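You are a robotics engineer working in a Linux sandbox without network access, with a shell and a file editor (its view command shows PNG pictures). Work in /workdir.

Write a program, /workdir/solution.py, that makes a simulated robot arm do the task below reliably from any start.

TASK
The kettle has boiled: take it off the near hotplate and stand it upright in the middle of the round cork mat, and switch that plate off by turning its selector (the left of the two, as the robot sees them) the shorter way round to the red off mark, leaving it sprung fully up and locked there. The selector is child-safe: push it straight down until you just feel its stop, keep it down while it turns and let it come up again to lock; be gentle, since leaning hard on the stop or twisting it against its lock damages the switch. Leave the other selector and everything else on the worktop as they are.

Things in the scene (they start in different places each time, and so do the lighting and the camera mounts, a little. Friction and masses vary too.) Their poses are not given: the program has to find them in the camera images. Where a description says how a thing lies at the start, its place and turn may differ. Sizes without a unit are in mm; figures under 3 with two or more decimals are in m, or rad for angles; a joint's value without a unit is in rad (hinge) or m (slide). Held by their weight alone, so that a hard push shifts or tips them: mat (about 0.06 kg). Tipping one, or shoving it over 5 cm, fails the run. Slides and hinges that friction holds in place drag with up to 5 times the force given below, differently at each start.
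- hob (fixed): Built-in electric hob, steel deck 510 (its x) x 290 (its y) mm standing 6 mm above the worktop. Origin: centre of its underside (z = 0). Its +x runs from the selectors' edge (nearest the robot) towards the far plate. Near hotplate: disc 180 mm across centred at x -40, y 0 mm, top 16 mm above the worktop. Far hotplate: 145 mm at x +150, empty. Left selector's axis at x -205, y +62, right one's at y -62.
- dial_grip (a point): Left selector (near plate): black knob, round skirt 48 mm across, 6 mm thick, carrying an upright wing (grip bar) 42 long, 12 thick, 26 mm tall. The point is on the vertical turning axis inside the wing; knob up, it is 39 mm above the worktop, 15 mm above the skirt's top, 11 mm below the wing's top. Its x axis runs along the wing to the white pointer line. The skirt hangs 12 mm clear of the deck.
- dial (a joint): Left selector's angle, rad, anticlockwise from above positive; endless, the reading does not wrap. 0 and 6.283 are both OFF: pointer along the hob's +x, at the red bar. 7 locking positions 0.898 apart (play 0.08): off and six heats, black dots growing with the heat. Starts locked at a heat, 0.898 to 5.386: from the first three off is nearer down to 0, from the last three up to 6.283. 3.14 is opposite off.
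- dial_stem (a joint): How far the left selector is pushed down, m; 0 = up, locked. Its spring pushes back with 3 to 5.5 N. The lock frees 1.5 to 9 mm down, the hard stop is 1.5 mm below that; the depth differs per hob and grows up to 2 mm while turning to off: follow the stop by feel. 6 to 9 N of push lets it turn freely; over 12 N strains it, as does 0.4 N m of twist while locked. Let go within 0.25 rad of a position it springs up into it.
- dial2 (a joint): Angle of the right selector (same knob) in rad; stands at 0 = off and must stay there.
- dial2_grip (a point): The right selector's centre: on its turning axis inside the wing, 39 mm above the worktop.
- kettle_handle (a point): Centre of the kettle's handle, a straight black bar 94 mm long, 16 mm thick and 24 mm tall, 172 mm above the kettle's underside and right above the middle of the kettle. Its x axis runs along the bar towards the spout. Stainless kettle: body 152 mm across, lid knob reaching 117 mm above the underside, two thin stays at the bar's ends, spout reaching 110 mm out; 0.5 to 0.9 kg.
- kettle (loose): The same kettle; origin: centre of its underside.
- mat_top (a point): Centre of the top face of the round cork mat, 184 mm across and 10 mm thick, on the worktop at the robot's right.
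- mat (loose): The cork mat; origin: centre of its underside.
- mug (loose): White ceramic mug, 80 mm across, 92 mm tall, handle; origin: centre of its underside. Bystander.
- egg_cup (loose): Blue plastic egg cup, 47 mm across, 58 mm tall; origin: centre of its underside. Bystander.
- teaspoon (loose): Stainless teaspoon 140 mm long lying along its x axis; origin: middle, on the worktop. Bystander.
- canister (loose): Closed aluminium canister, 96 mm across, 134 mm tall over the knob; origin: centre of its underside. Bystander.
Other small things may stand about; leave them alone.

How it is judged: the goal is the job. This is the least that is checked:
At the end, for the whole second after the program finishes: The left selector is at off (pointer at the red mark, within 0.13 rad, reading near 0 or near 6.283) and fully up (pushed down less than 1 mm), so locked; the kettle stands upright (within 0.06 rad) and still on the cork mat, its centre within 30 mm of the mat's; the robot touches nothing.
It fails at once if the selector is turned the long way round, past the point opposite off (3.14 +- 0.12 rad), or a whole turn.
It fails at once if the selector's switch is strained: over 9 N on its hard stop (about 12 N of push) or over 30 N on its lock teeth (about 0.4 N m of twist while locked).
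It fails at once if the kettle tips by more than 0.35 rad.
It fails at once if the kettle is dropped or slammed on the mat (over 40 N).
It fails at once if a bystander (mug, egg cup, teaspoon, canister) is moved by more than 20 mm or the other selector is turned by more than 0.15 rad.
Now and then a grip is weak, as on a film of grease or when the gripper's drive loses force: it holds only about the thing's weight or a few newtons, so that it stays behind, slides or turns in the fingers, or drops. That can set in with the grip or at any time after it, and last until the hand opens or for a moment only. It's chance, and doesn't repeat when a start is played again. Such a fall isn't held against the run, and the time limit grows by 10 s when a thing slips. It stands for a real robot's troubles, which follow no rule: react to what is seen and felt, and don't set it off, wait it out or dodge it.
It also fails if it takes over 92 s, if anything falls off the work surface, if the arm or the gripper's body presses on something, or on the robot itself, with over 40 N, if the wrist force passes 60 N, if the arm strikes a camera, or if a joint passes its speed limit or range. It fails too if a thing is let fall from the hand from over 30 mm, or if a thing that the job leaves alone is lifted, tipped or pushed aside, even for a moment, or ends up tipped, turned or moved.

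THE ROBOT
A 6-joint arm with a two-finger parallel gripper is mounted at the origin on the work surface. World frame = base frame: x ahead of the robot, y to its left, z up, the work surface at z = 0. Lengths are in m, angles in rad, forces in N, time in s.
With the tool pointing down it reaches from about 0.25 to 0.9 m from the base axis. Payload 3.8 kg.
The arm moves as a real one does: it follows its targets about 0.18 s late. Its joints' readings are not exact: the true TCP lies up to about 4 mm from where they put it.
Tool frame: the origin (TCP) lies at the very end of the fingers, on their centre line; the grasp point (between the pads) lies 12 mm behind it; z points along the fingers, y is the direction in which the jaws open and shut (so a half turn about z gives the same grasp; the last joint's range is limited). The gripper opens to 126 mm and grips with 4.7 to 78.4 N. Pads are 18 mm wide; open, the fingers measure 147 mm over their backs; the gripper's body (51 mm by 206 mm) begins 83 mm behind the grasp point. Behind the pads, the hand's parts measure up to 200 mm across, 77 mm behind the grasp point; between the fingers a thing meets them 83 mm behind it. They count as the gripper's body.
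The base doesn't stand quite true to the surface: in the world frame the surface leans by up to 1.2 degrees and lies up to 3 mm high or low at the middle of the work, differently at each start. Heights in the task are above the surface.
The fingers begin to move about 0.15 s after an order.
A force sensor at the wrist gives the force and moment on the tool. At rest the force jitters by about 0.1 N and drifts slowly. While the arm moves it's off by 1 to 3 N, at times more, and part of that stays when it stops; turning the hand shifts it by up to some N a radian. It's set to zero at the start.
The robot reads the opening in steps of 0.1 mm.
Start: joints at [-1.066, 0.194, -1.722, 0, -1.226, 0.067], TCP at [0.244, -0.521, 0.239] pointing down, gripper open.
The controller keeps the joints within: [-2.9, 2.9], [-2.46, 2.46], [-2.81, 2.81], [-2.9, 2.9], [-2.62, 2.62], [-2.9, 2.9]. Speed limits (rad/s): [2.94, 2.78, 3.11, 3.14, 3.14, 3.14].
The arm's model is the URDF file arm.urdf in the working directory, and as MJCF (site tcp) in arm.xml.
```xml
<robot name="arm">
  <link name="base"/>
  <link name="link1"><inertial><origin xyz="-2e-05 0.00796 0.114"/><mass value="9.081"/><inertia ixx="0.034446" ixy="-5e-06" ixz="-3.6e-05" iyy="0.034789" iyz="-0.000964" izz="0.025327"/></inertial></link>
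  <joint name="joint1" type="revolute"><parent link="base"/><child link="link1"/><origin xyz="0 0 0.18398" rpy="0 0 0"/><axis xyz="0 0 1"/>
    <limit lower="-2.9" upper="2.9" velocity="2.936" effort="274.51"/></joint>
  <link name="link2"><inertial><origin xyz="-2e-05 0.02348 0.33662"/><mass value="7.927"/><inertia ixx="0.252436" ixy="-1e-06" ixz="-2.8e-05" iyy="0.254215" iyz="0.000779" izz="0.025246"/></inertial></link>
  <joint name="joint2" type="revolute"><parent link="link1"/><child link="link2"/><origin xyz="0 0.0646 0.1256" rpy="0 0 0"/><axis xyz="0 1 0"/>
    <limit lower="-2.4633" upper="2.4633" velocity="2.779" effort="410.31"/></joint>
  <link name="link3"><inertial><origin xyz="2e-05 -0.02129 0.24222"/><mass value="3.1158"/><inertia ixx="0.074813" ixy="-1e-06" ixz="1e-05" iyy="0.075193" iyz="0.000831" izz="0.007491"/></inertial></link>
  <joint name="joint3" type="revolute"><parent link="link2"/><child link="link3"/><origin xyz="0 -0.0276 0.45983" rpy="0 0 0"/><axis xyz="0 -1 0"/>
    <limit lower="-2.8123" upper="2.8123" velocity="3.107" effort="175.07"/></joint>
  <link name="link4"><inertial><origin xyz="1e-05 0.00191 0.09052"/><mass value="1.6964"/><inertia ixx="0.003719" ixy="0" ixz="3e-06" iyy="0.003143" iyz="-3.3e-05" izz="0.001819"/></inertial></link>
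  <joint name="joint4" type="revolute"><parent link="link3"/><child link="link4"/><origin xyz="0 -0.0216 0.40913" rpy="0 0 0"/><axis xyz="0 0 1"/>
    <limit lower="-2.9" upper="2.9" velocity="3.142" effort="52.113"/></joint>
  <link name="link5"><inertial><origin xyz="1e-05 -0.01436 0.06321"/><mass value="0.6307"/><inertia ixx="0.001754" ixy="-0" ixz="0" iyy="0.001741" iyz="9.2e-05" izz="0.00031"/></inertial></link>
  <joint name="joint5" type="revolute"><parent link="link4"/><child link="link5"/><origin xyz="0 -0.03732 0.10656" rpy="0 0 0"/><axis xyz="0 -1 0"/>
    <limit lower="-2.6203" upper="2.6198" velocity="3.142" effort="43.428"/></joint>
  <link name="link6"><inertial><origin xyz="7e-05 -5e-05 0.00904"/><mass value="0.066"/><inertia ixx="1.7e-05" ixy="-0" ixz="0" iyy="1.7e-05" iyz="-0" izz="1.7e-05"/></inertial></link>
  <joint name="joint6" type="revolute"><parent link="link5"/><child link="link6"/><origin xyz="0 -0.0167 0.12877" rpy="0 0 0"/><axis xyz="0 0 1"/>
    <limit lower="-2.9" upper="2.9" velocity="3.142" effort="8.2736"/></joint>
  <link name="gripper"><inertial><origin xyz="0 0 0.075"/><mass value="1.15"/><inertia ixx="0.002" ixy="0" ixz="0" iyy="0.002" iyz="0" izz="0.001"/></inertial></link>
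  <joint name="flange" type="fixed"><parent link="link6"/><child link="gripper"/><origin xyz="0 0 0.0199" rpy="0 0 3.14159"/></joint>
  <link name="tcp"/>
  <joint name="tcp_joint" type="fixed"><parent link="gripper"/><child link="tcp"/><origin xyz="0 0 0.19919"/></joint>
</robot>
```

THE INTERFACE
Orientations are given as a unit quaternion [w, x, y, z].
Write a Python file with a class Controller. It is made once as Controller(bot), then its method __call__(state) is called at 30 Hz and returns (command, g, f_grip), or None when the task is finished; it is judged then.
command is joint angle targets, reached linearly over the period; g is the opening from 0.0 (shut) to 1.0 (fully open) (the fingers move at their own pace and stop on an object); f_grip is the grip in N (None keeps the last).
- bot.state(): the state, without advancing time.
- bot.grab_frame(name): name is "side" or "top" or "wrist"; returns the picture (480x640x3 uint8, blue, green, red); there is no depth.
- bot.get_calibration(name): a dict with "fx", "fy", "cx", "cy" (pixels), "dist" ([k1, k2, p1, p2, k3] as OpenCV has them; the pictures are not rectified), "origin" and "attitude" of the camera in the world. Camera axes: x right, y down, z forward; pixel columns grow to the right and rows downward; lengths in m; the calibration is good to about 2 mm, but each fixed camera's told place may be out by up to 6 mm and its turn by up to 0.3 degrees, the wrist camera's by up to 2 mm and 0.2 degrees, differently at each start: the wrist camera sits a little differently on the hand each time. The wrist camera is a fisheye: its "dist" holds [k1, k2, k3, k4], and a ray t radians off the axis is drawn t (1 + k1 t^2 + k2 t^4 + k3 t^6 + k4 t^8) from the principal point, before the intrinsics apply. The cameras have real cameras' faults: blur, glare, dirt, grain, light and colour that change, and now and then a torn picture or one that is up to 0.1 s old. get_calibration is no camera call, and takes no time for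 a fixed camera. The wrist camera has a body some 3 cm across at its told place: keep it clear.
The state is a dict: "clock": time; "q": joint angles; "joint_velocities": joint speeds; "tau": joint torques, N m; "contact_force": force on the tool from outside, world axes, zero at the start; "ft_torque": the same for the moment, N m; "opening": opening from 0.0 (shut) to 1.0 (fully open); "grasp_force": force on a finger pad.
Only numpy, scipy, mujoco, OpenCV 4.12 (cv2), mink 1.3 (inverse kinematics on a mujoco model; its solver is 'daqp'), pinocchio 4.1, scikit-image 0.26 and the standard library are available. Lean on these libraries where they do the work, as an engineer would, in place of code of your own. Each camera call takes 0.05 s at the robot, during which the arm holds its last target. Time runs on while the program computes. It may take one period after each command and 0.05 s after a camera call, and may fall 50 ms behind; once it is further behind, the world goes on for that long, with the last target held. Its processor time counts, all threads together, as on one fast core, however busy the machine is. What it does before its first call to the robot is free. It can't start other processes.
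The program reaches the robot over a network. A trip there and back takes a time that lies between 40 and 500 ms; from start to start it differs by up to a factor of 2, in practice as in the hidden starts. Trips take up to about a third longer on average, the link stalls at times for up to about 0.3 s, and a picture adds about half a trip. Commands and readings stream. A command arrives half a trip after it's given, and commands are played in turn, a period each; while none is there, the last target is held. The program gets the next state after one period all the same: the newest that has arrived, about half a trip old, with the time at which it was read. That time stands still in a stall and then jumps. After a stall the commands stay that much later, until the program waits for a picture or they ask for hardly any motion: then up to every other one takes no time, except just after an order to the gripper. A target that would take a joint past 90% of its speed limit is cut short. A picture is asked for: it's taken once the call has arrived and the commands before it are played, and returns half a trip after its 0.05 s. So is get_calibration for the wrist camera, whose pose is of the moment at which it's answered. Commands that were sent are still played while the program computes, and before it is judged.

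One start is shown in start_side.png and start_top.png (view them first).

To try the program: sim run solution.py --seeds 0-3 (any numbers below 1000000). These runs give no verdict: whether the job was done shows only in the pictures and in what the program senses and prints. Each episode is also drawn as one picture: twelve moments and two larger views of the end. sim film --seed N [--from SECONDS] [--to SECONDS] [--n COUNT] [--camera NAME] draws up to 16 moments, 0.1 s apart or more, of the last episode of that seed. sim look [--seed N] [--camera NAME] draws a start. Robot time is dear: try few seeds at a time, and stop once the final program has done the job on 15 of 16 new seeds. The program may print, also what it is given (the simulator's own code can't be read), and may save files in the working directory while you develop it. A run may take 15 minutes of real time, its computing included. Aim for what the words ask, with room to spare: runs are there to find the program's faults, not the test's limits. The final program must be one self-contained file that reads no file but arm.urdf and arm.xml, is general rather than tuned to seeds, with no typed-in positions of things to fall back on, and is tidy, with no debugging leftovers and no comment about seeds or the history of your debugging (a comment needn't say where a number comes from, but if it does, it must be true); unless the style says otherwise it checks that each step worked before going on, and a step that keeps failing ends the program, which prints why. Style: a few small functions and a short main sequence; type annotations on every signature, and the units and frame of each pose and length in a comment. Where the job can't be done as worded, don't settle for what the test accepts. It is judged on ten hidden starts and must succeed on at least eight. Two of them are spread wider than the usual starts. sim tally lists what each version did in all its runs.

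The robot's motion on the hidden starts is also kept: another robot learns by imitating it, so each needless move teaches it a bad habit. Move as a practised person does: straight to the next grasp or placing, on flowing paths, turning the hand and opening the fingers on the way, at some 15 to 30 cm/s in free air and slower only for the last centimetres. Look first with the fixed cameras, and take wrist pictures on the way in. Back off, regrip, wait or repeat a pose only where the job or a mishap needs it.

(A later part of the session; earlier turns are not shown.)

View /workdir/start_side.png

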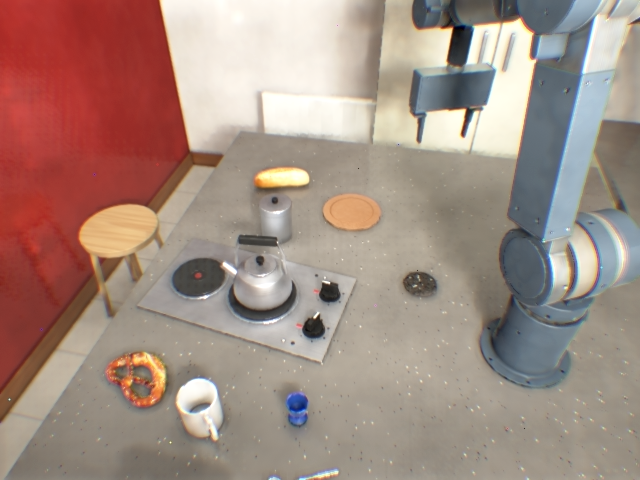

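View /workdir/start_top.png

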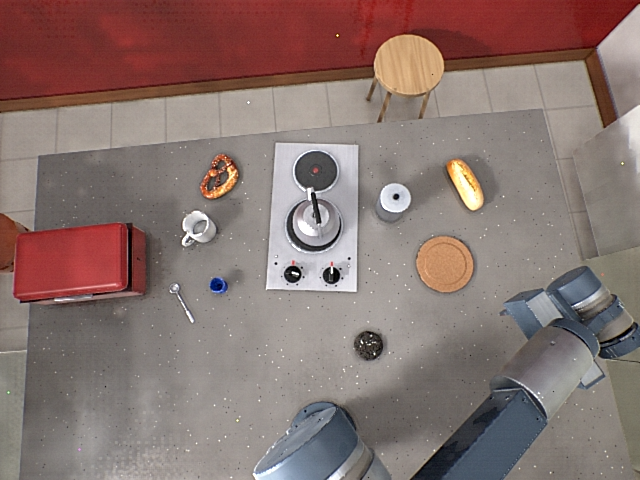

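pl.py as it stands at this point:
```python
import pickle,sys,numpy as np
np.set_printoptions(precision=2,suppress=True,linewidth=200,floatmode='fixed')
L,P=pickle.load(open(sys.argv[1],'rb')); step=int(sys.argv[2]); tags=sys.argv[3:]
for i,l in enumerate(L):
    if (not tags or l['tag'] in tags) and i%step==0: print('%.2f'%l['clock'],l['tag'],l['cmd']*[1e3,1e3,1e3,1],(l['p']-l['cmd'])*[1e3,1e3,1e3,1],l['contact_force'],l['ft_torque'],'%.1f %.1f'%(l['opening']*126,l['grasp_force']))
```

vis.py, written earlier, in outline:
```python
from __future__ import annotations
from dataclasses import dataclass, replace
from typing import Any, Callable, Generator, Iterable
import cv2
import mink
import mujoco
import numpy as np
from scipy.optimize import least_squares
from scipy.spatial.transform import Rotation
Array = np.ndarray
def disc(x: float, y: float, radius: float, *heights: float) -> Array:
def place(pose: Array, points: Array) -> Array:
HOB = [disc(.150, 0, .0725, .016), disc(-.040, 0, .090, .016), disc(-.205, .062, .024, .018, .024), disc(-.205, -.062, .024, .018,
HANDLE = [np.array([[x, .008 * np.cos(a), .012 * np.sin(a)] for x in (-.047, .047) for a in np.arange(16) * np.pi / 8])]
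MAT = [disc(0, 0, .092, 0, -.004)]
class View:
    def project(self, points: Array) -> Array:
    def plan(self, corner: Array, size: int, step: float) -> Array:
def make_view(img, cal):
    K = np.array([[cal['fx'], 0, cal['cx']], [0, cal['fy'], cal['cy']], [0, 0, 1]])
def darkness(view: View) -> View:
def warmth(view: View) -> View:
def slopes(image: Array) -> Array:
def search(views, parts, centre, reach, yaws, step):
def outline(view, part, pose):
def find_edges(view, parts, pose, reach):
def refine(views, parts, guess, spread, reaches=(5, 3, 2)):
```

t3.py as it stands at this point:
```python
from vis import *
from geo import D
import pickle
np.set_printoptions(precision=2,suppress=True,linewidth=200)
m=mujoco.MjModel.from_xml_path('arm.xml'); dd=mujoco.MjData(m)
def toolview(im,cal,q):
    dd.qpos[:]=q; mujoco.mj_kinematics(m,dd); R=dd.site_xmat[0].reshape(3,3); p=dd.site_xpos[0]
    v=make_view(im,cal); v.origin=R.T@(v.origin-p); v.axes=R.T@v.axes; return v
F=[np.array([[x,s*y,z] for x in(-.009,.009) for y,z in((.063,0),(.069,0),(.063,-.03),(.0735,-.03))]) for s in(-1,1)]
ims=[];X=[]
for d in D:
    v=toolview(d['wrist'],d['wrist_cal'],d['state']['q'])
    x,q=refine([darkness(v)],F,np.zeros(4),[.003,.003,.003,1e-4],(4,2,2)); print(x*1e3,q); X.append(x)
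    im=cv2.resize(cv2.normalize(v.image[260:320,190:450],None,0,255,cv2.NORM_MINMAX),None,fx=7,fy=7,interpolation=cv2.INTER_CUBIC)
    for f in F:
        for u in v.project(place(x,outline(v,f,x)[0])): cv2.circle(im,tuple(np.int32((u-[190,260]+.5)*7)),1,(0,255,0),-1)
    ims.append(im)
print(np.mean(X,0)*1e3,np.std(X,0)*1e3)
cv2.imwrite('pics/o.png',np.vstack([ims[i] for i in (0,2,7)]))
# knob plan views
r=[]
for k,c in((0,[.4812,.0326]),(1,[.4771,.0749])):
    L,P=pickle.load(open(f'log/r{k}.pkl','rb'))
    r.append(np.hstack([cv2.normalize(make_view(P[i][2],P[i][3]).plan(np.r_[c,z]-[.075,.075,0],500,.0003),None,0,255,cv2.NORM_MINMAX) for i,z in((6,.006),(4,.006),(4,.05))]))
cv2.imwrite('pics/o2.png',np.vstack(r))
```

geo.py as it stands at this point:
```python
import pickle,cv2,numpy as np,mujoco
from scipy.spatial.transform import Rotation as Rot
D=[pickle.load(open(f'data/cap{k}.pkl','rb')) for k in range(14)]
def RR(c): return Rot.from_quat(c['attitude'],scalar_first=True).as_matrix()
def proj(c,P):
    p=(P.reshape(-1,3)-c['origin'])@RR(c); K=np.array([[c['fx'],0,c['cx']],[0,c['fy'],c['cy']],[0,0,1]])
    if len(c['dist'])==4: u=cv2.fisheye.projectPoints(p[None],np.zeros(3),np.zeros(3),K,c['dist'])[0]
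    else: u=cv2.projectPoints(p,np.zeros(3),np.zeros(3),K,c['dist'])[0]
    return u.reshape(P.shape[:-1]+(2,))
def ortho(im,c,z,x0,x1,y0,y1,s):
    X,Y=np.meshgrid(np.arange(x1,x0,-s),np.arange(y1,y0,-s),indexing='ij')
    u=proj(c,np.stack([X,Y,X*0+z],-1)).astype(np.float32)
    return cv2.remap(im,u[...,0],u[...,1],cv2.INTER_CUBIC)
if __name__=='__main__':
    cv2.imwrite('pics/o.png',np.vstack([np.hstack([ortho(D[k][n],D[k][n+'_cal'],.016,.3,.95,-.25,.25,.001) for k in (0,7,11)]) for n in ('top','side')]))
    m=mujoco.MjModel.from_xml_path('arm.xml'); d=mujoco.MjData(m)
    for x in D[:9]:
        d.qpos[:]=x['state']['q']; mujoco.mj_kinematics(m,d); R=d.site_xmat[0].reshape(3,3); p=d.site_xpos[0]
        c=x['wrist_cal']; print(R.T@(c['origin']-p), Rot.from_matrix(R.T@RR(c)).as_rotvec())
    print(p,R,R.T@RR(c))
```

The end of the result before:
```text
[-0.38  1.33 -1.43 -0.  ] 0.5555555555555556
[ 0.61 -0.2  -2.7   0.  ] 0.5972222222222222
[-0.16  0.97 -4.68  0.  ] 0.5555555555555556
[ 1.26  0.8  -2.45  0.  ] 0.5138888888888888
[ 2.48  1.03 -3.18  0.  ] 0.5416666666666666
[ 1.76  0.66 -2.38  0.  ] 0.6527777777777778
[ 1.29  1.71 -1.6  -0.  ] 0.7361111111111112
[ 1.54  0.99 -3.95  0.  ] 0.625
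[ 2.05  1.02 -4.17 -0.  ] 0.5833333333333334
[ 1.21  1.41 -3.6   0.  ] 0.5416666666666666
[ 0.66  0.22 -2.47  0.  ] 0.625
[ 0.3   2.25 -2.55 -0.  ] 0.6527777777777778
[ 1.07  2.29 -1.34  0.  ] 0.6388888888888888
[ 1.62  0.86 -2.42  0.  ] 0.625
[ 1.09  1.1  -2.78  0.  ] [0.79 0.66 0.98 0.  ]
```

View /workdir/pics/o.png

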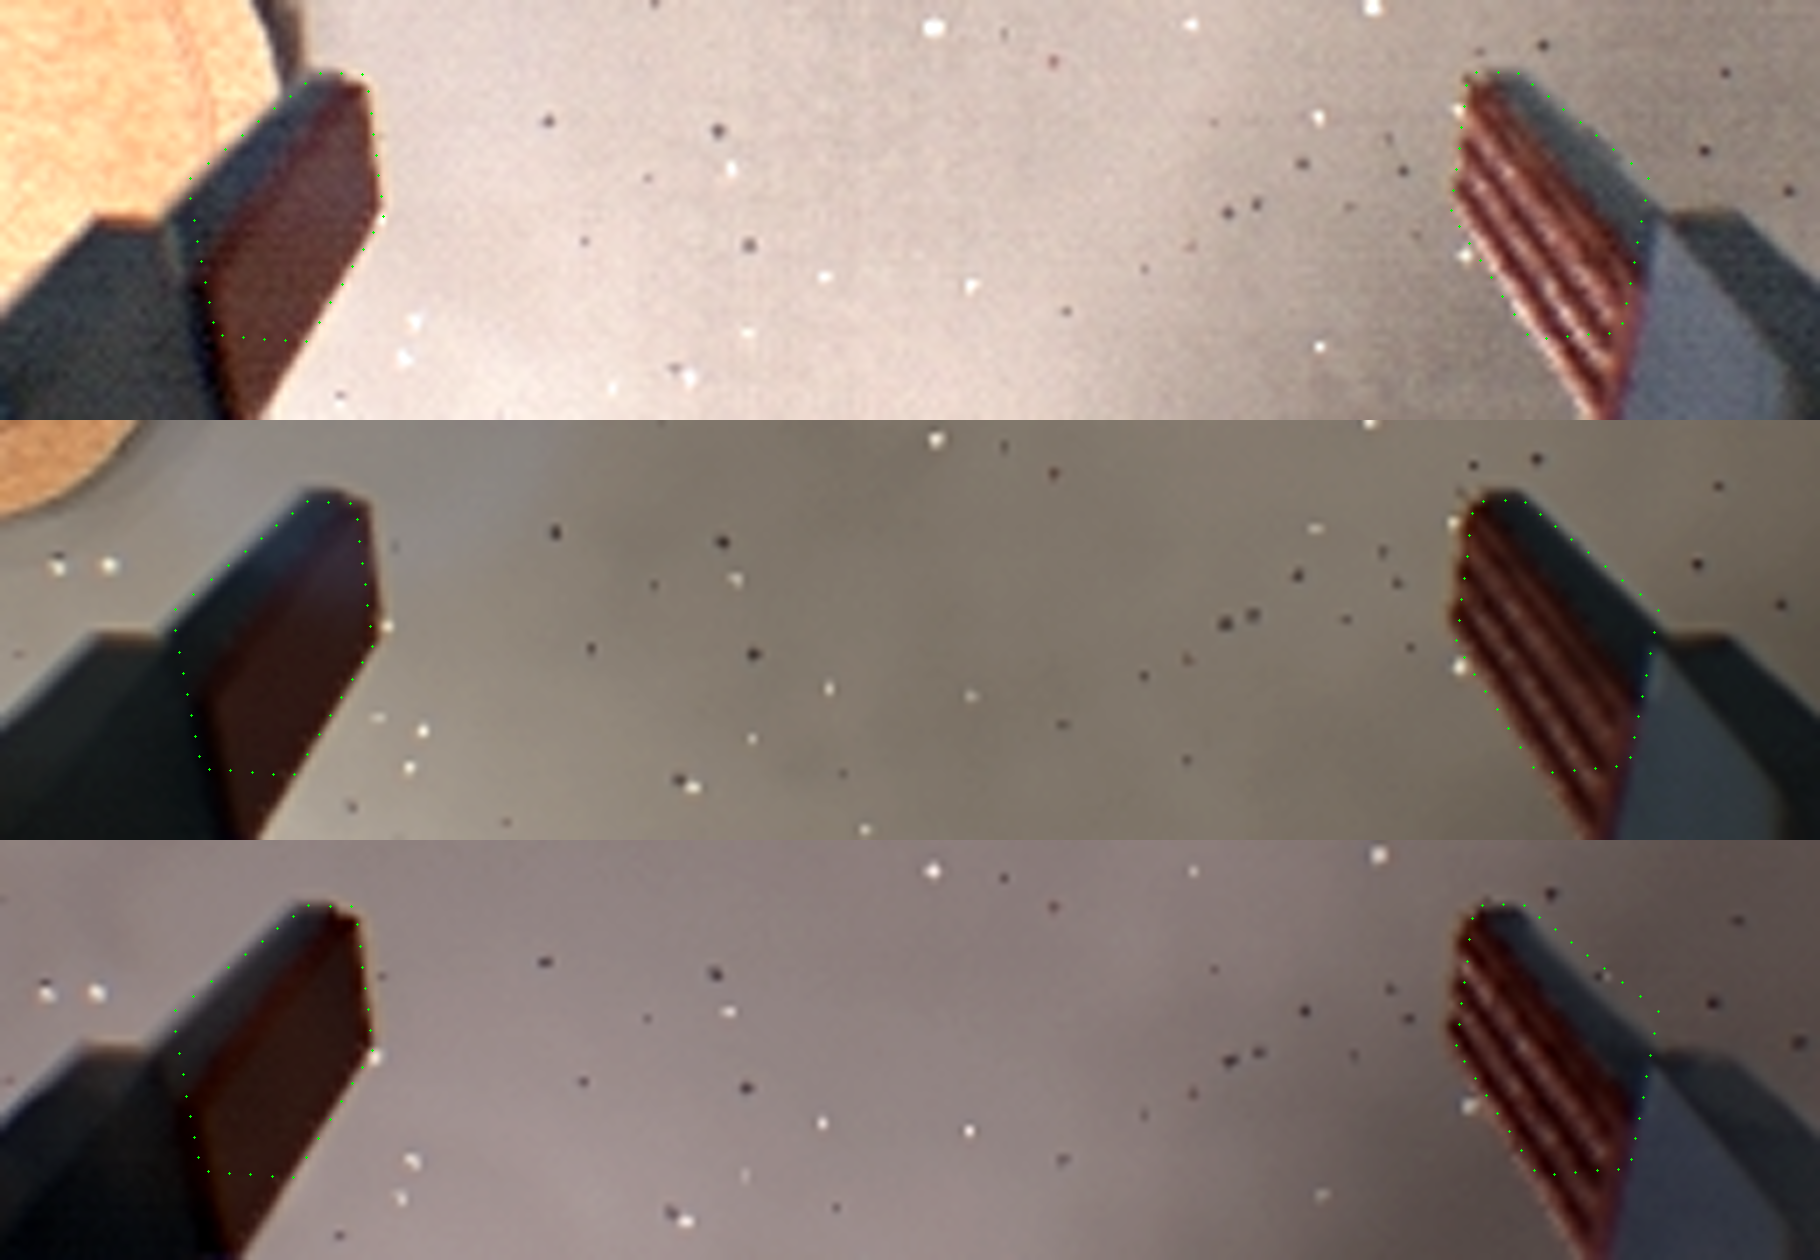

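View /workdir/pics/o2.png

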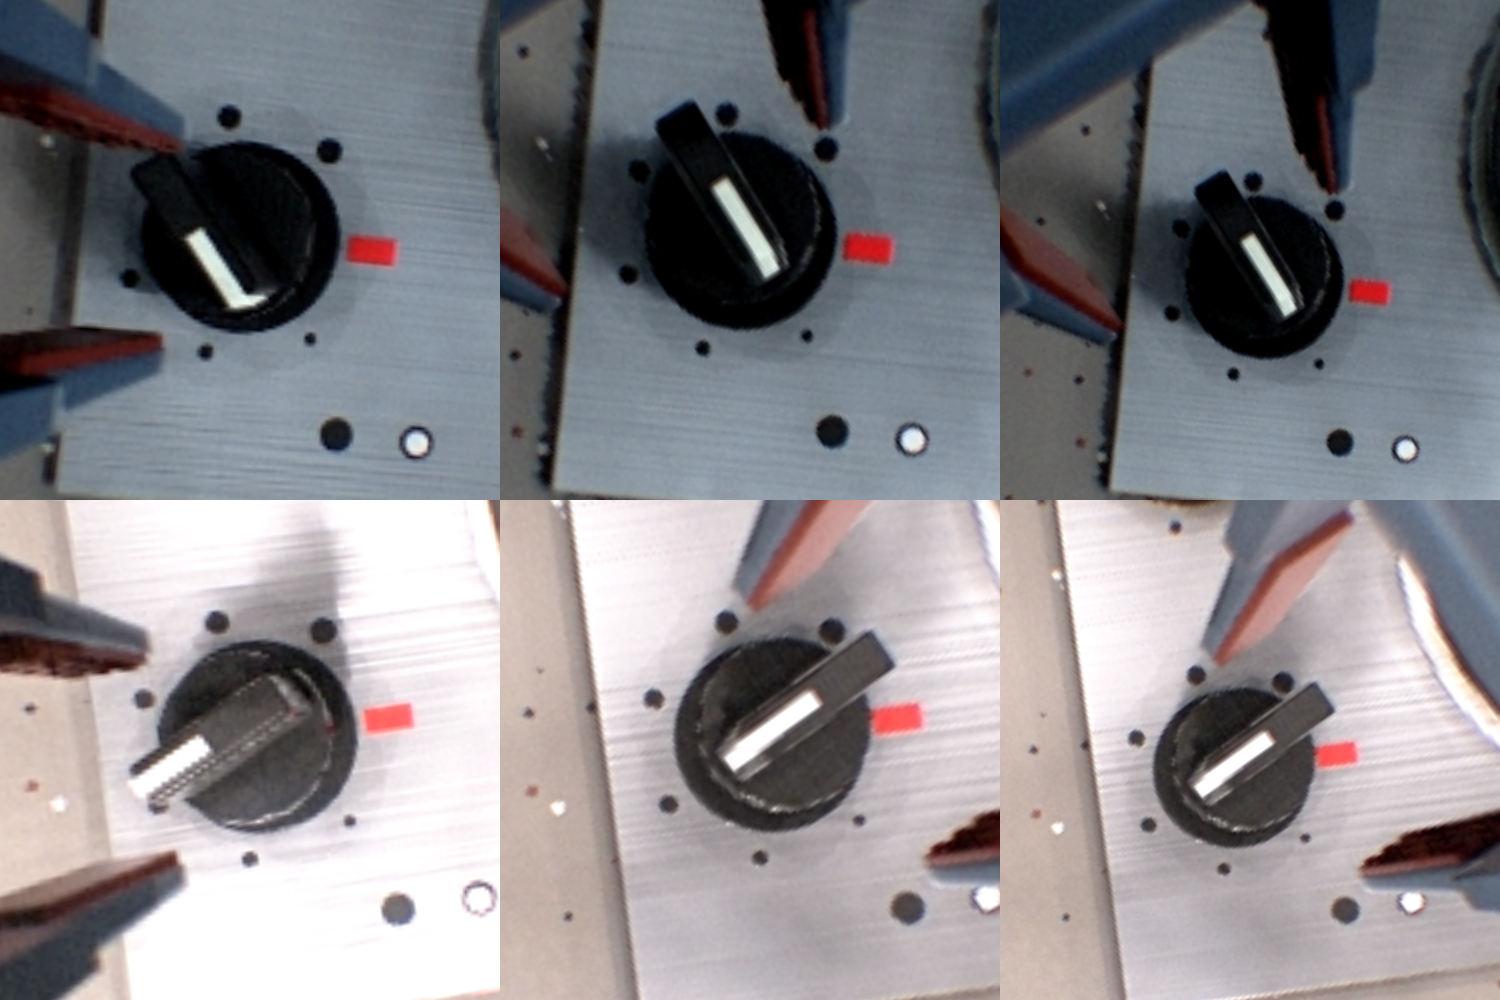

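```bash
cd /workdir; python pl.py log/r0.pkl 1 grip2 | sed -n 8,22p;  python pl.py log/r1.pkl 1 grip2 | sed -n 8,22p; python pl.py log/r1.pkl 1 push hold | sed -n 1,10p;python pl.py log/r1.pkl 1 push hold | sed -n 44,66p; python - <<'E'
import pickle,cv2,numpy as np
R=[]
for k in (0,1):
    L,P=pickle.load(open(f'log/r{k}.pkl','rb'))
    R.append(cv2.resize(np.uint8(255*(P[5][2][235:335,270:370]/255)**(.5 if k==0 else 1)),None,fx=8,fy=8,interpolation=cv2.INTER_CUBIC))
cv2.imwrite('pics/o.png',np.hstack(R))
E
```

View /workdir/pics/o.png

```text
19.89 grip2 [481.21  32.58  34.00   1.00] [ 0.15  0.04  0.23 -0.00] [ 0.07  1.61 -0.15] [ 0.00 -0.00  0.01] 25.2 0.0
19.93 grip2 [481.21  32.58  34.00   1.00] [ 0.15  0.04  0.23 -0.00] [ 0.09  1.47 -0.28] [ 0.02 -0.00  0.01] 25.2 0.0
19.96 grip2 [481.21  32.58  34.00   1.00] [ 0.16  0.04  0.23 -0.00] [-0.06  1.51  0.12] [-0.00 -0.00  0.02] 25.2 0.0
19.98 grip2 [481.21  32.58  34.00   1.00] [ 0.16  0.04  0.23 -0.00] [0.06 1.56 0.12] [ 0.01 -0.00  0.02] 23.6 0.0
20.02 grip2 [481.21  32.58  34.00   1.00] [ 0.16  0.05  0.23 -0.00] [0.06 1.46 0.11] [ 0.01 -0.01  0.02] 19.0 0.0
20.06 grip2 [481.21  32.58  34.00   1.00] [ 1.23 -0.10  0.47  0.00] [ 13.20 -13.68  -5.43] [-3.27 -2.61  0.08] 11.9 16.9
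20.08 grip2 [481.21  32.58  34.00   1.00] [ 1.45 -0.36  0.32  0.00] [ 5.26 -6.65  1.26] [-1.67 -1.38  0.06] 11.9 15.0
20.12 grip2 [481.21  32.58  34.00   1.00] [ 1.52 -0.46  0.36  0.00] [ 4.31 -3.77  2.21] [-1.10 -1.03  0.05] 11.9 15.0
20.16 grip2 [481.21  32.58  34.00   1.00] [ 1.57 -0.49  0.39  0.00] [ 4.15 -2.74  2.00] [-0.94 -0.83  0.04] 11.9 15.0
20.19 grip2 [481.21  32.58  34.00   1.00] [ 1.58 -0.49  0.40  0.00] [ 4.09 -2.87  1.72] [-0.93 -0.79  0.03] 11.9 15.0
20.23 grip2 [481.21  32.58  34.00   1.00] [ 1.58 -0.49  0.39  0.00] [ 4.29 -2.79  2.14] [-0.93 -0.79  0.03] 11.9 15.0
20.26 grip2 [481.21  32.58  34.00   1.00] [ 1.57 -0.49  0.39  0.00] [ 4.08 -2.89  1.99] [-0.91 -0.79  0.05] 11.9 15.0
20.29 grip2 [481.21  32.58  34.00   1.00] [ 1.57 -0.49  0.39  0.00] [ 4.19 -2.79  1.89] [-0.91 -0.81  0.05] 11.9 15.0
20.32 grip2 [481.21  32.58  34.00   1.00] [ 1.57 -0.49  0.39  0.00] [ 4.16 -2.83  2.13] [-0.92 -0.81  0.04] 11.9 15.0
20.36 grip2 [481.21  32.58  34.00   1.00] [ 1.57 -0.49  0.39  0.00] [ 3.92 -2.81  1.92] [-0.91 -0.80  0.04] 11.9 15.0
21.21 grip2 [477.07  74.92  34.00   2.54] [-0.32 -0.06 -0.07 -0.00] [ 0.06 -2.21  0.11] [-0.07 -0.00  0.01] 25.2 0.0
21.24 grip2 [477.07  74.92  34.00   2.54] [-0.39 -0.08 -0.10 -0.00] [ 0.10 -2.25  0.17] [-0.08 -0.00  0.03] 25.2 0.0
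21.27 grip2 [477.07  74.92  34.00   2.54] [-0.39 -0.08 -0.10 -0.00] [ 0.20 -2.01  0.28] [-0.06 -0.01  0.03] 24.4 0.0
21.31 grip2 [477.07  74.92  34.00   2.54] [-0.39 -0.08 -0.10 -0.00] [ 0.01 -2.16 -0.04] [-0.07  0.00  0.02] 20.3 0.0
21.34 grip2 [477.07  74.92  34.00   2.54] [-0.39 -0.08 -0.10 -0.00] [ 0.17 -2.18  0.24] [-0.05 -0.01  0.02] 14.5 0.0
21.38 grip2 [477.07  74.92  34.00   2.54] [-0.33 -0.04 -0.08 -0.00] [ 0.72  0.56 -0.53] [ 0.60 -0.12  0.03] 11.9 15.0
21.41 grip2 [477.07  74.92  34.00   2.54] [-0.34 -0.04 -0.08 -0.00] [ 0.47  1.08 -0.27] [ 0.63 -0.15  0.03] 11.9 15.0
21.44 grip2 [477.07  74.92  34.00   2.54] [-0.35 -0.04 -0.09 -0.00] [ 0.60  0.95 -0.14] [ 0.65 -0.16  0.03] 11.9 15.0
21.48 grip2 [477.07  74.92  34.00   2.54] [-0.35 -0.04 -0.09 -0.00] [ 0.61  0.95 -0.32] [ 0.66 -0.17  0.02] 11.9 15.0
21.51 grip2 [477.07  74.92  34.00   2.54] [-0.35 -0.04 -0.09 -0.00] [ 0.52  1.01 -0.51] [ 0.64 -0.16  0.02] 11.9 15.0
21.54 grip2 [477.07  74.92  34.00   2.54] [-0.34 -0.04 -0.09 -0.00] [ 0.62  0.80 -0.47] [ 0.65 -0.16  0.03] 11.9 15.0
21.57 grip2 [477.07  74.92  34.00   2.54] [-0.34 -0.04 -0.09 -0.00] [ 0.77  0.93 -0.50] [ 0.64 -0.16  0.03] 11.9 15.0
21.61 grip2 [477.07  74.92  34.00   2.54] [-0.35 -0.04 -0.09 -0.00] [ 0.55  0.93 -0.64] [ 0.65 -0.16  0.03] 11.9 15.0
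21.64 grip2 [477.07  74.92  34.00   2.54] [-0.35 -0.04 -0.09 -0.00] [ 0.60  0.94 -0.61] [ 0.65 -0.16  0.02] 11.9 15.0
21.68 grip2 [477.07  74.92  34.00   2.54] [-0.34 -0.04 -0.09 -0.00] [ 0.63  0.74 -0.68] [ 0.65 -0.16  0.02] 11.9 15.0
21.98 push [477.07  74.92  33.90   2.54] [-0.36 -0.04 -0.10 -0.00] [0.48 1.28 3.31] [ 0.72 -0.15  0.02] 11.9 15.0
22.01 push [477.07  74.92  33.80   2.54] [-0.39 -0.05 -0.10 -0.00] [1.24 1.67 3.18] [ 0.79 -0.32  0.02] 11.9 15.0
22.04 push [477.07  74.92  33.70   2.54] [-0.41 -0.06 -0.07 -0.00] [1.66 1.73 3.06] [ 0.84 -0.42  0.04] 11.9 15.0
22.07 push [477.07  74.92  33.60   2.54] [-0.36 -0.04 -0.03 -0.00] [0.56 1.28 3.23] [ 0.74 -0.15  0.03] 11.9 15.0
22.11 push [477.07  74.92  33.50   2.54] [-0.35 -0.04  0.03 -0.00] [0.45 1.23 3.03] [ 0.72 -0.12  0.03] 11.9 15.0
22.14 push [477.07  74.92  33.40   2.54] [-0.36 -0.04  0.12 -0.00] [0.65 1.35 3.14] [ 0.74 -0.17  0.03] 11.9 15.0
22.18 push [477.07  74.92  33.30   2.54] [-0.36 -0.04  0.21 -0.00] [0.29 1.23 3.20] [ 0.73 -0.15  0.04] 11.9 15.0
22.21 push [477.07  74.92  33.20   2.54] [-0.36 -0.04  0.31 -0.00] [0.67 1.18 3.02] [ 0.74 -0.16  0.04] 11.9 15.0
22.24 push [477.07  74.92  33.10   2.54] [-0.36 -0.05  0.40 -0.00] [0.49 1.41 3.02] [ 0.75 -0.18  0.04] 11.9 15.0
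22.27 push [477.07  74.92  33.00   2.54] [-0.36 -0.04  0.49 -0.00] [0.51 1.29 3.00] [ 0.76 -0.18  0.03] 11.9 15.0
23.41 push [477.07  74.92  29.60   2.54] [-0.22 -0.00  0.91 -0.00] [-3.35  0.89  3.76] [0.67 0.66 0.02] 11.9 15.0
23.44 push [477.07  74.92  29.50   2.54] [-0.21 -0.00  0.92 -0.00] [-3.44  1.15  3.64] [0.68 0.68 0.03] 11.9 15.0
23.48 push [477.07  74.92  29.40   2.54] [-0.21  0.00  0.93 -0.00] [-3.37  0.76  3.80] [0.68 0.71 0.02] 11.9 15.0
23.51 push [477.07  74.92  29.30   2.54] [-0.21  0.00  0.95 -0.00] [-3.48  1.06  3.94] [0.68 0.72 0.02] 11.9 15.0
23.54 push [477.07  74.92  29.20   2.54] [-0.20  0.00  0.96 -0.00] [-3.55  1.06  4.03] [0.68 0.75 0.03] 11.9 15.0
23.57 push [477.07  74.92  29.10   2.54] [-0.20  0.00  0.97 -0.00] [-3.56  0.79  3.91] [0.67 0.77 0.01] 11.9 15.0
23.61 push [477.07  74.92  29.00   2.54] [-0.19  0.01  0.98 -0.00] [-3.74  0.65  4.24] [0.66 0.79 0.02] 11.9 15.0
23.64 push [477.07  74.92  28.90   2.54] [-0.18  0.01  1.01 -0.00] [-4.06  0.41  5.37] [0.64 0.85 0.01] 11.9 15.0
23.68 push [477.07  74.92  28.80   2.54] [-0.17  0.01  1.04 -0.00] [-4.47  0.18  6.50] [0.61 0.90 0.01] 11.9 15.0
23.71 hold [477.07  74.92  28.80   2.54] [-0.17  0.01  0.98 -0.00] [-4.52  0.22  7.23] [0.61 0.93 0.02] 11.9 15.0
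23.74 hold [477.07  74.92  28.80   2.54] [-0.16  0.01  0.92 -0.00] [-4.44  0.22  8.03] [0.60 0.96 0.01] 11.9 15.0
23.77 hold [477.07  74.92  28.80   2.54] [-0.15  0.01  0.87 -0.00] [-4.67  0.19  8.98] [0.57 1.00 0.03] 11.9 15.0
23.81 hold [477.07  74.92  28.80   2.54] [-0.14  0.01  0.81 -0.00] [-4.87  0.10  9.68] [0.57 1.03 0.02] 11.9 15.0
23.84 hold [477.07  74.92  28.80   2.54] [-0.13  0.01  0.76 -0.00] [-4.89 -0.03 10.55] [0.54 1.08 0.01] 11.9 15.0
23.88 hold [477.07  74.92  28.80   2.54] [-0.12  0.01  0.70 -0.00] [-5.12 -0.10 11.77] [0.53 1.11 0.03] 11.9 15.0
23.91 hold [477.07  74.92  28.80   2.54] [-0.11  0.02  0.65 -0.00] [-5.09 -0.29 11.97] [0.51 1.16 0.01] 11.9 15.0
23.94 hold [477.07  74.92  28.80   2.54] [-0.11  0.02  0.60 -0.00] [-5.07 -0.04 12.79] [0.50 1.19 0.02] 11.9 15.0
23.98 hold [477.07  74.92  28.80   2.54] [-0.10  0.02  0.55 -0.00] [-5.60 -0.32 12.98] [0.49 1.20 0.02] 11.9 15.0
24.01 hold [477.07  74.92  28.80   2.54] [-0.10  0.02  0.51 -0.00] [-5.73  0.17 13.14] [0.61 1.17 0.02] 11.9 15.0
24.04 hold [477.07  74.92  28.80   2.54] [-0.08  0.02  0.49 -0.00] [-5.58 -0.34 13.16] [0.45 1.21 0.01] 11.9 15.0
24.07 hold [477.07  74.92  28.80   2.54] [-0.09  0.02  0.47 -0.00] [-5.30 -0.28 12.92] [0.45 1.19 0.01] 11.9 15.0
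24.11 hold [477.07  74.92  28.80   2.54] [-0.09  0.02  0.46 -0.00] [-5.39 -0.32 13.43] [0.46 1.19 0.01] 11.9 15.0
24.14 hold [477.07  74.92  28.80   2.54] [-0.08  0.02  0.46 -0.00] [-5.52 -0.51 13.18] [0.44 1.21 0.00] 11.9 15.0
```

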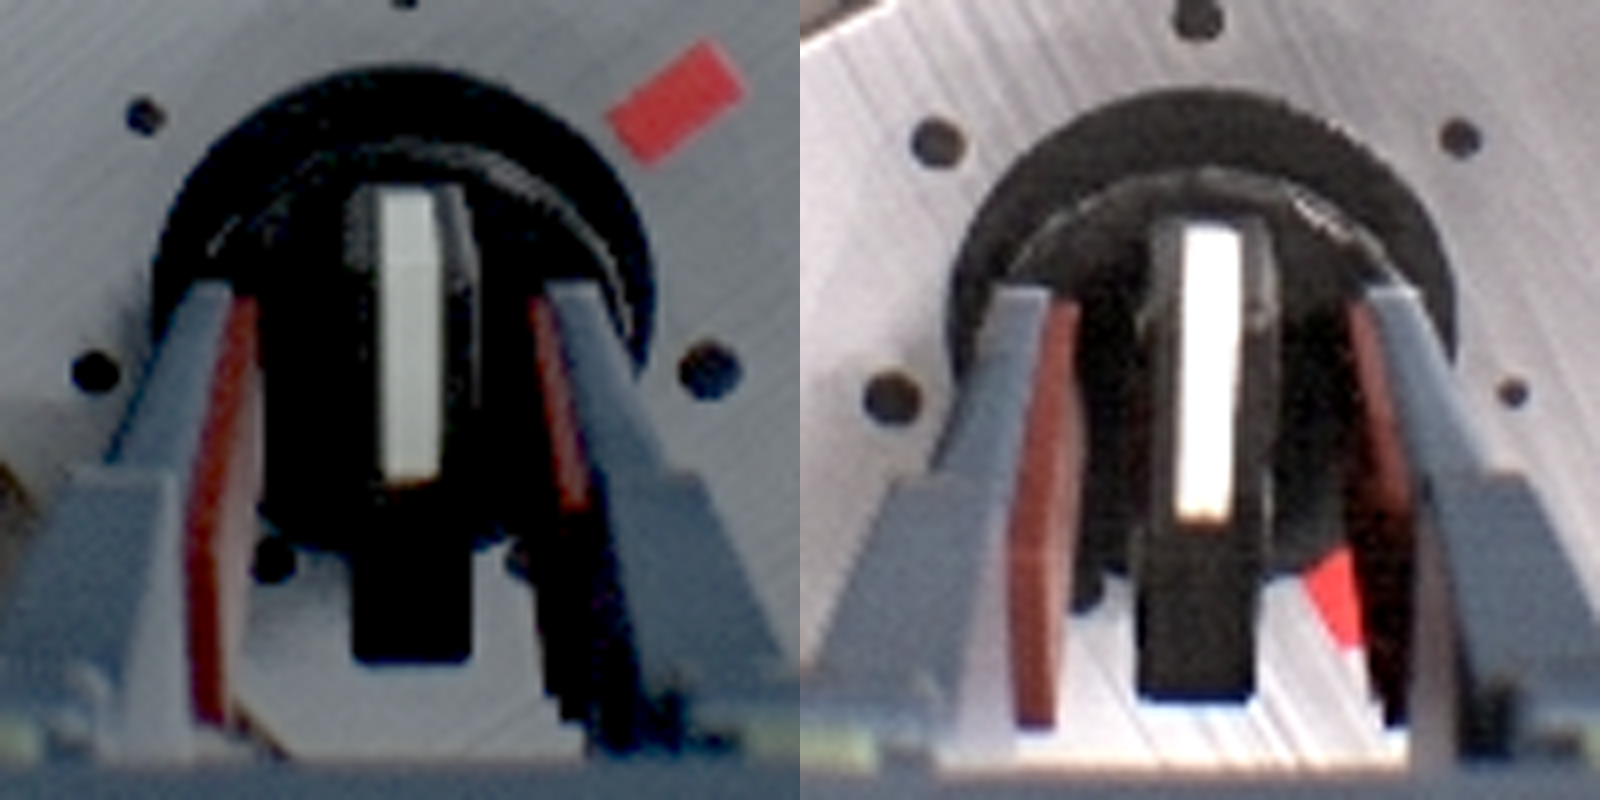

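```bash
cd /workdir; cat > t4.py <<'E'
from vis import *
from geo import D
import pickle
np.set_printoptions(precision=2,suppress=True,linewidth=200)
from skimage import measure
for k,c,yaw in((0,[.4812,.0326],.106),(1,[.4771,.0749],-.154)):
    L,P=pickle.load(open(f'log/r{k}.pkl','rb'))
    for i in (4,6):
        v=darkness(make_view(P[i][2],P[i][3])); st=.00025; o=np.r_[c,.006]-[.2,.2,0]
        im=v.plan(o,1600,st); bg=cv2.medianBlur(np.uint8(np.clip(-im*40,0,255)),101)/-40.
        lab=measure.label(im-bg>.35)
        pts=[(np.array(r.centroid[::-1])*st+o[:2],r.equivalent_diameter_area*st/2) for r in measure.regionprops(lab) if r.eccentricity<.6 and .0013<r.equivalent_diameter_area*st/2<.006 and r.solidity>.9]
        ring=np.array([p for p,r in pts if .028<np.linalg.norm(p-c)<.045])
        f=least_squares(lambda x:np.linalg.norm(ring-x[:2],axis=1)-x[2],[*c,.036]).x
        print(k,i,f*1e3,len(ring))
        for p,r in pts:
            d=p-f[:2]
            if np.linalg.norm(d)<.08: print('    r %.1f a %.3f rad %.1f'%(np.linalg.norm(d)*1e3,np.arctan2(d[1],d[0])-yaw,r*1e3))
        rs=[]
        a0=np.arctan2(*(v.origin[:2]-f[:2])[::-1])
        for a in a0+np.linspace(-1.2,1.2,7):
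            r=np.arange(.024,.033,.0001); u=(f[:2]+r[:,None]*[np.cos(a),np.sin(a)]-o[:2])/st
            pr=cv2.remap(im,u[None].astype(np.float32),None,cv2.INTER_LINEAR)[0]; rs.append(r[8+np.argmax(pr[:-16]-pr[16:])])
        print('   bezel',np.array(rs)*1e3)
m=mujoco.MjModel.from_xml_path('arm.xml'); dd=mujoco.MjData(m)
def toolview(im,cal,q):
    dd.qpos[:]=q; mujoco.mj_kinematics(m,dd); R=dd.site_xmat[0].reshape(3,3); p=dd.site_xpos[0]
    v=make_view(im,cal); v.origin=R.T@(v.origin-p); v.axes=R.T@v.axes; return v
for yi,yo,yo2,xw in ((.0635,.070,.072,.009),(.064,.0705,.072,.009),(.0635,.070,.072,.008),(.063,.070,.072,.008),(.063,.071,.072,.008),(.063,.070,.073,.007)):
    F=[np.array([[x,s*y,z] for x in(-xw,xw) for y,z in((yi,0),(yo,0),(yi,-.03),(yo2,-.03))]) for s in(-1,1)]
    X=np.array([np.r_[x*1e3,q] for d in D for x,q in [refine([darkness(toolview(d['wrist'],d['wrist_cal'],d['state']['q']))],F,np.zeros(4),[.003,.003,.003,1e-4],(4,2,2))]])
    print(yi,yo,yo2,xw,X.mean(0),X.std(0),X[:2,:3].ravel())
for k,d in enumerate(D):
    raw=[make_view(d[n],d[n+'_cal']) for n in('top','side','wrist')]
    W=[warmth(v) for v in raw]
    mat,sm=search(W[:2],MAT,np.array([.5,-.35,.01]),.35,[0],.005)
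    out=[]
    for v,sz in zip(W,(1e-5,1e-5,.1)):
        m0,s=search([v],MAT,mat[:3],.03,[0],.003); x,q=refine([v],MAT,m0,[.1,.1,sz,.1],(4,2,2)); out.append('%s %.2f'%(x[:3]*1e3,q))
    print(k,*out)
E
python t4.py; python - <<'E'
import pickle,numpy as np
for k in (0,1):
    L,P=pickle.load(open(f'/workdir/log/r{k}.pkl','rb')); c=np.array([l['clock'] for l in L]); d=np.diff(c); print(np.unique(np.round(d,3),return_counts=True))
E
```

```text
0 4 [478.43  27.67  36.24] 6
    r 36.6 a -1.791 rad 3.1
    r 35.9 a -0.889 rad 3.7
    r 36.2 a -2.699 rad 2.8
    r 36.1 a 2.688 rad 2.7
    r 36.4 a 0.892 rad 1.8
    r 36.2 a 1.788 rad 2.3
    r 65.3 a 1.033 rad 5.0
   bezel [28.4 28.3 28.2 28.5 28.3 28.3 28.2]
0 6 [479.42  28.72  36.32] 5
    r 36.3 a -1.804 rad 3.6
    r 36.3 a -0.900 rad 3.9
    r 36.3 a 2.687 rad 3.1
    r 36.3 a 0.892 rad 1.8
    r 36.3 a 1.792 rad 2.3
    r 65.3 a 1.031 rad 5.0
   bezel [28.4 28.4 28.2 27.9 28.3 28.3 28.4]
1 4 [483.1   70.58  36.7 ] 6
    r 36.5 a -1.789 rad 3.2
    r 36.9 a -0.892 rad 3.4
    r 36.7 a -2.677 rad 2.9
    r 36.8 a 2.704 rad 2.6
    r 36.6 a 0.913 rad 1.5
    r 36.7 a 1.808 rad 2.0
    r 66.1 a 1.050 rad 4.7
   bezel [28.7 28.4 28.2 28.7 28.6 28.5 28.3]
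1 6 [480.21  70.89  36.83] 5
    r 36.8 a -1.783 rad 3.4
    r 36.9 a -0.884 rad 4.0
    r 36.8 a -2.679 rad 2.6
    r 36.8 a 0.914 rad 1.5
    r 36.8 a 1.816 rad 2.0
    r 66.2 a 1.052 rad 4.6
   bezel [28.7 28.7 28.4 28.5 28.8 28.8 28.5]
0.0635 0.07 0.072 0.009 [ 0.56  1.   -0.95  0.    0.64] [0.8  0.67 0.85 0.   0.05] [-0.65  1.18 -1.12 -0.12 -0.42 -0.61]
0.064 0.0705 0.072 0.009 [ 0.18  1.12 -0.16  0.    0.63] [0.83 0.71 0.93 0.   0.05] [-0.96  1.52 -0.31 -0.6  -0.41  0.1 ]
0.0635 0.07 0.072 0.008 [ 1.18  1.09 -1.72 -0.    0.66] [0.9  0.7  0.87 0.   0.04] [ 0.29  1.66 -1.77  0.21 -0.4  -2.31]
0.063 0.07 0.072 0.008 [ 1.52  1.07 -2.6  -0.    0.66] [0.86 0.66 0.84 0.   0.05] [ 0.86  1.55 -3.02  0.59 -0.39 -2.56]
0.063 0.071 0.072 0.008 [ 1.21  1.12 -2.3  -0.    0.67] [0.83 0.73 0.89 0.   0.04] [ 0.7   1.73 -3.04  0.24 -0.4  -2.19]
0.063 0.07 0.073 0.007 [ 1.51  0.95 -3.57 -0.    0.7 ] [0.91 0.68 0.99 0.   0.06] [ 1.03  1.17 -1.59  0.4  -0.42 -4.44]
0 [ 444.02 -325.85   10.  ] 1.00 [ 437.17 -314.51   10.  ] 1.00 [ 424.71 -336.93   31.98] 0.51
1 [ 395.57 -370.02   10.  ] 1.00 [ 397.99 -380.19   10.  ] 1.00 [ 394.58 -381.69   21.27] 0.82
2 [ 503.12 -395.23   10.  ] 0.98 [ 505.35 -376.9    10.  ] 1.00 [ 495.01 -392.46    4.17] 0.82
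3 [ 520.07 -362.34   10.  ] 1.00 [ 519.23 -354.56   10.  ] 0.98 [ 538.39 -336.36  -33.86] 0.28
4 [ 386.55 -471.58   10.  ] 1.00 [ 393.62 -460.9    10.  ] 0.36 [ 383.9  -480.14   11.19] 1.00
5 [ 453.47 -325.01   10.  ] 0.98 [ 460.2  -319.34   10.  ] 0.96 [ 446.36 -332.04   27.68] 0.66
6 [ 479.32 -282.44   10.  ] 0.93 [ 480.17 -278.37   10.  ] 1.00 [ 493.97 -247.68  -28.65] 0.37
7 [ 547.44 -466.25   10.  ] 1.00 [ 544.9  -470.97   10.  ] 1.00 [ 554.29 -457.72   -5.56] 0.11
8 [ 416.07 -427.68   10.  ] 1.00 [ 419.67 -415.13   10.  ] 1.00 [ 412.21 -427.94    9.5 ] 0.93
9 [ 362.44 -401.87   10.  ] 0.97 [ 360.09 -387.41   10.  ] 0.94 [ 351.3  -407.1    21.78] 0.86
10 [ 422.53 -426.39   10.  ] 1.00 [ 422.71 -412.72   10.  ] 1.00 [ 418.35 -427.8    17.65] 0.90
11 [ 450.91 -449.63   10.  ] 0.95 [ 463.15 -447.68   10.  ] 1.00 [ 448.87 -450.15   12.12] 0.93
12 [ 485.6  -451.94   10.  ] 1.00 [ 478.08 -450.3    10.  ] 1.00 [ 474.32 -456.91   13.97] 0.86
13 [ 509.07 -269.06   10.  ] 1.00 [ 514.03 -272.09   10.  ] 1.00 [ 498.78 -276.77   27.74] 0.14
(array([0.025, 0.033, 0.042, 0.475, 1.2  ]), array([ 56, 701,  56,   3,   1]))
(array([0.   , 0.008, 0.017, 0.025, 0.033, 0.042, 0.092, 0.108, 0.192,
       0.225, 0.425, 0.433, 1.117]), array([ 12,   2,   1,  29, 805,  27,   1,   1,   1,   1,   1,   2,   1]))
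```

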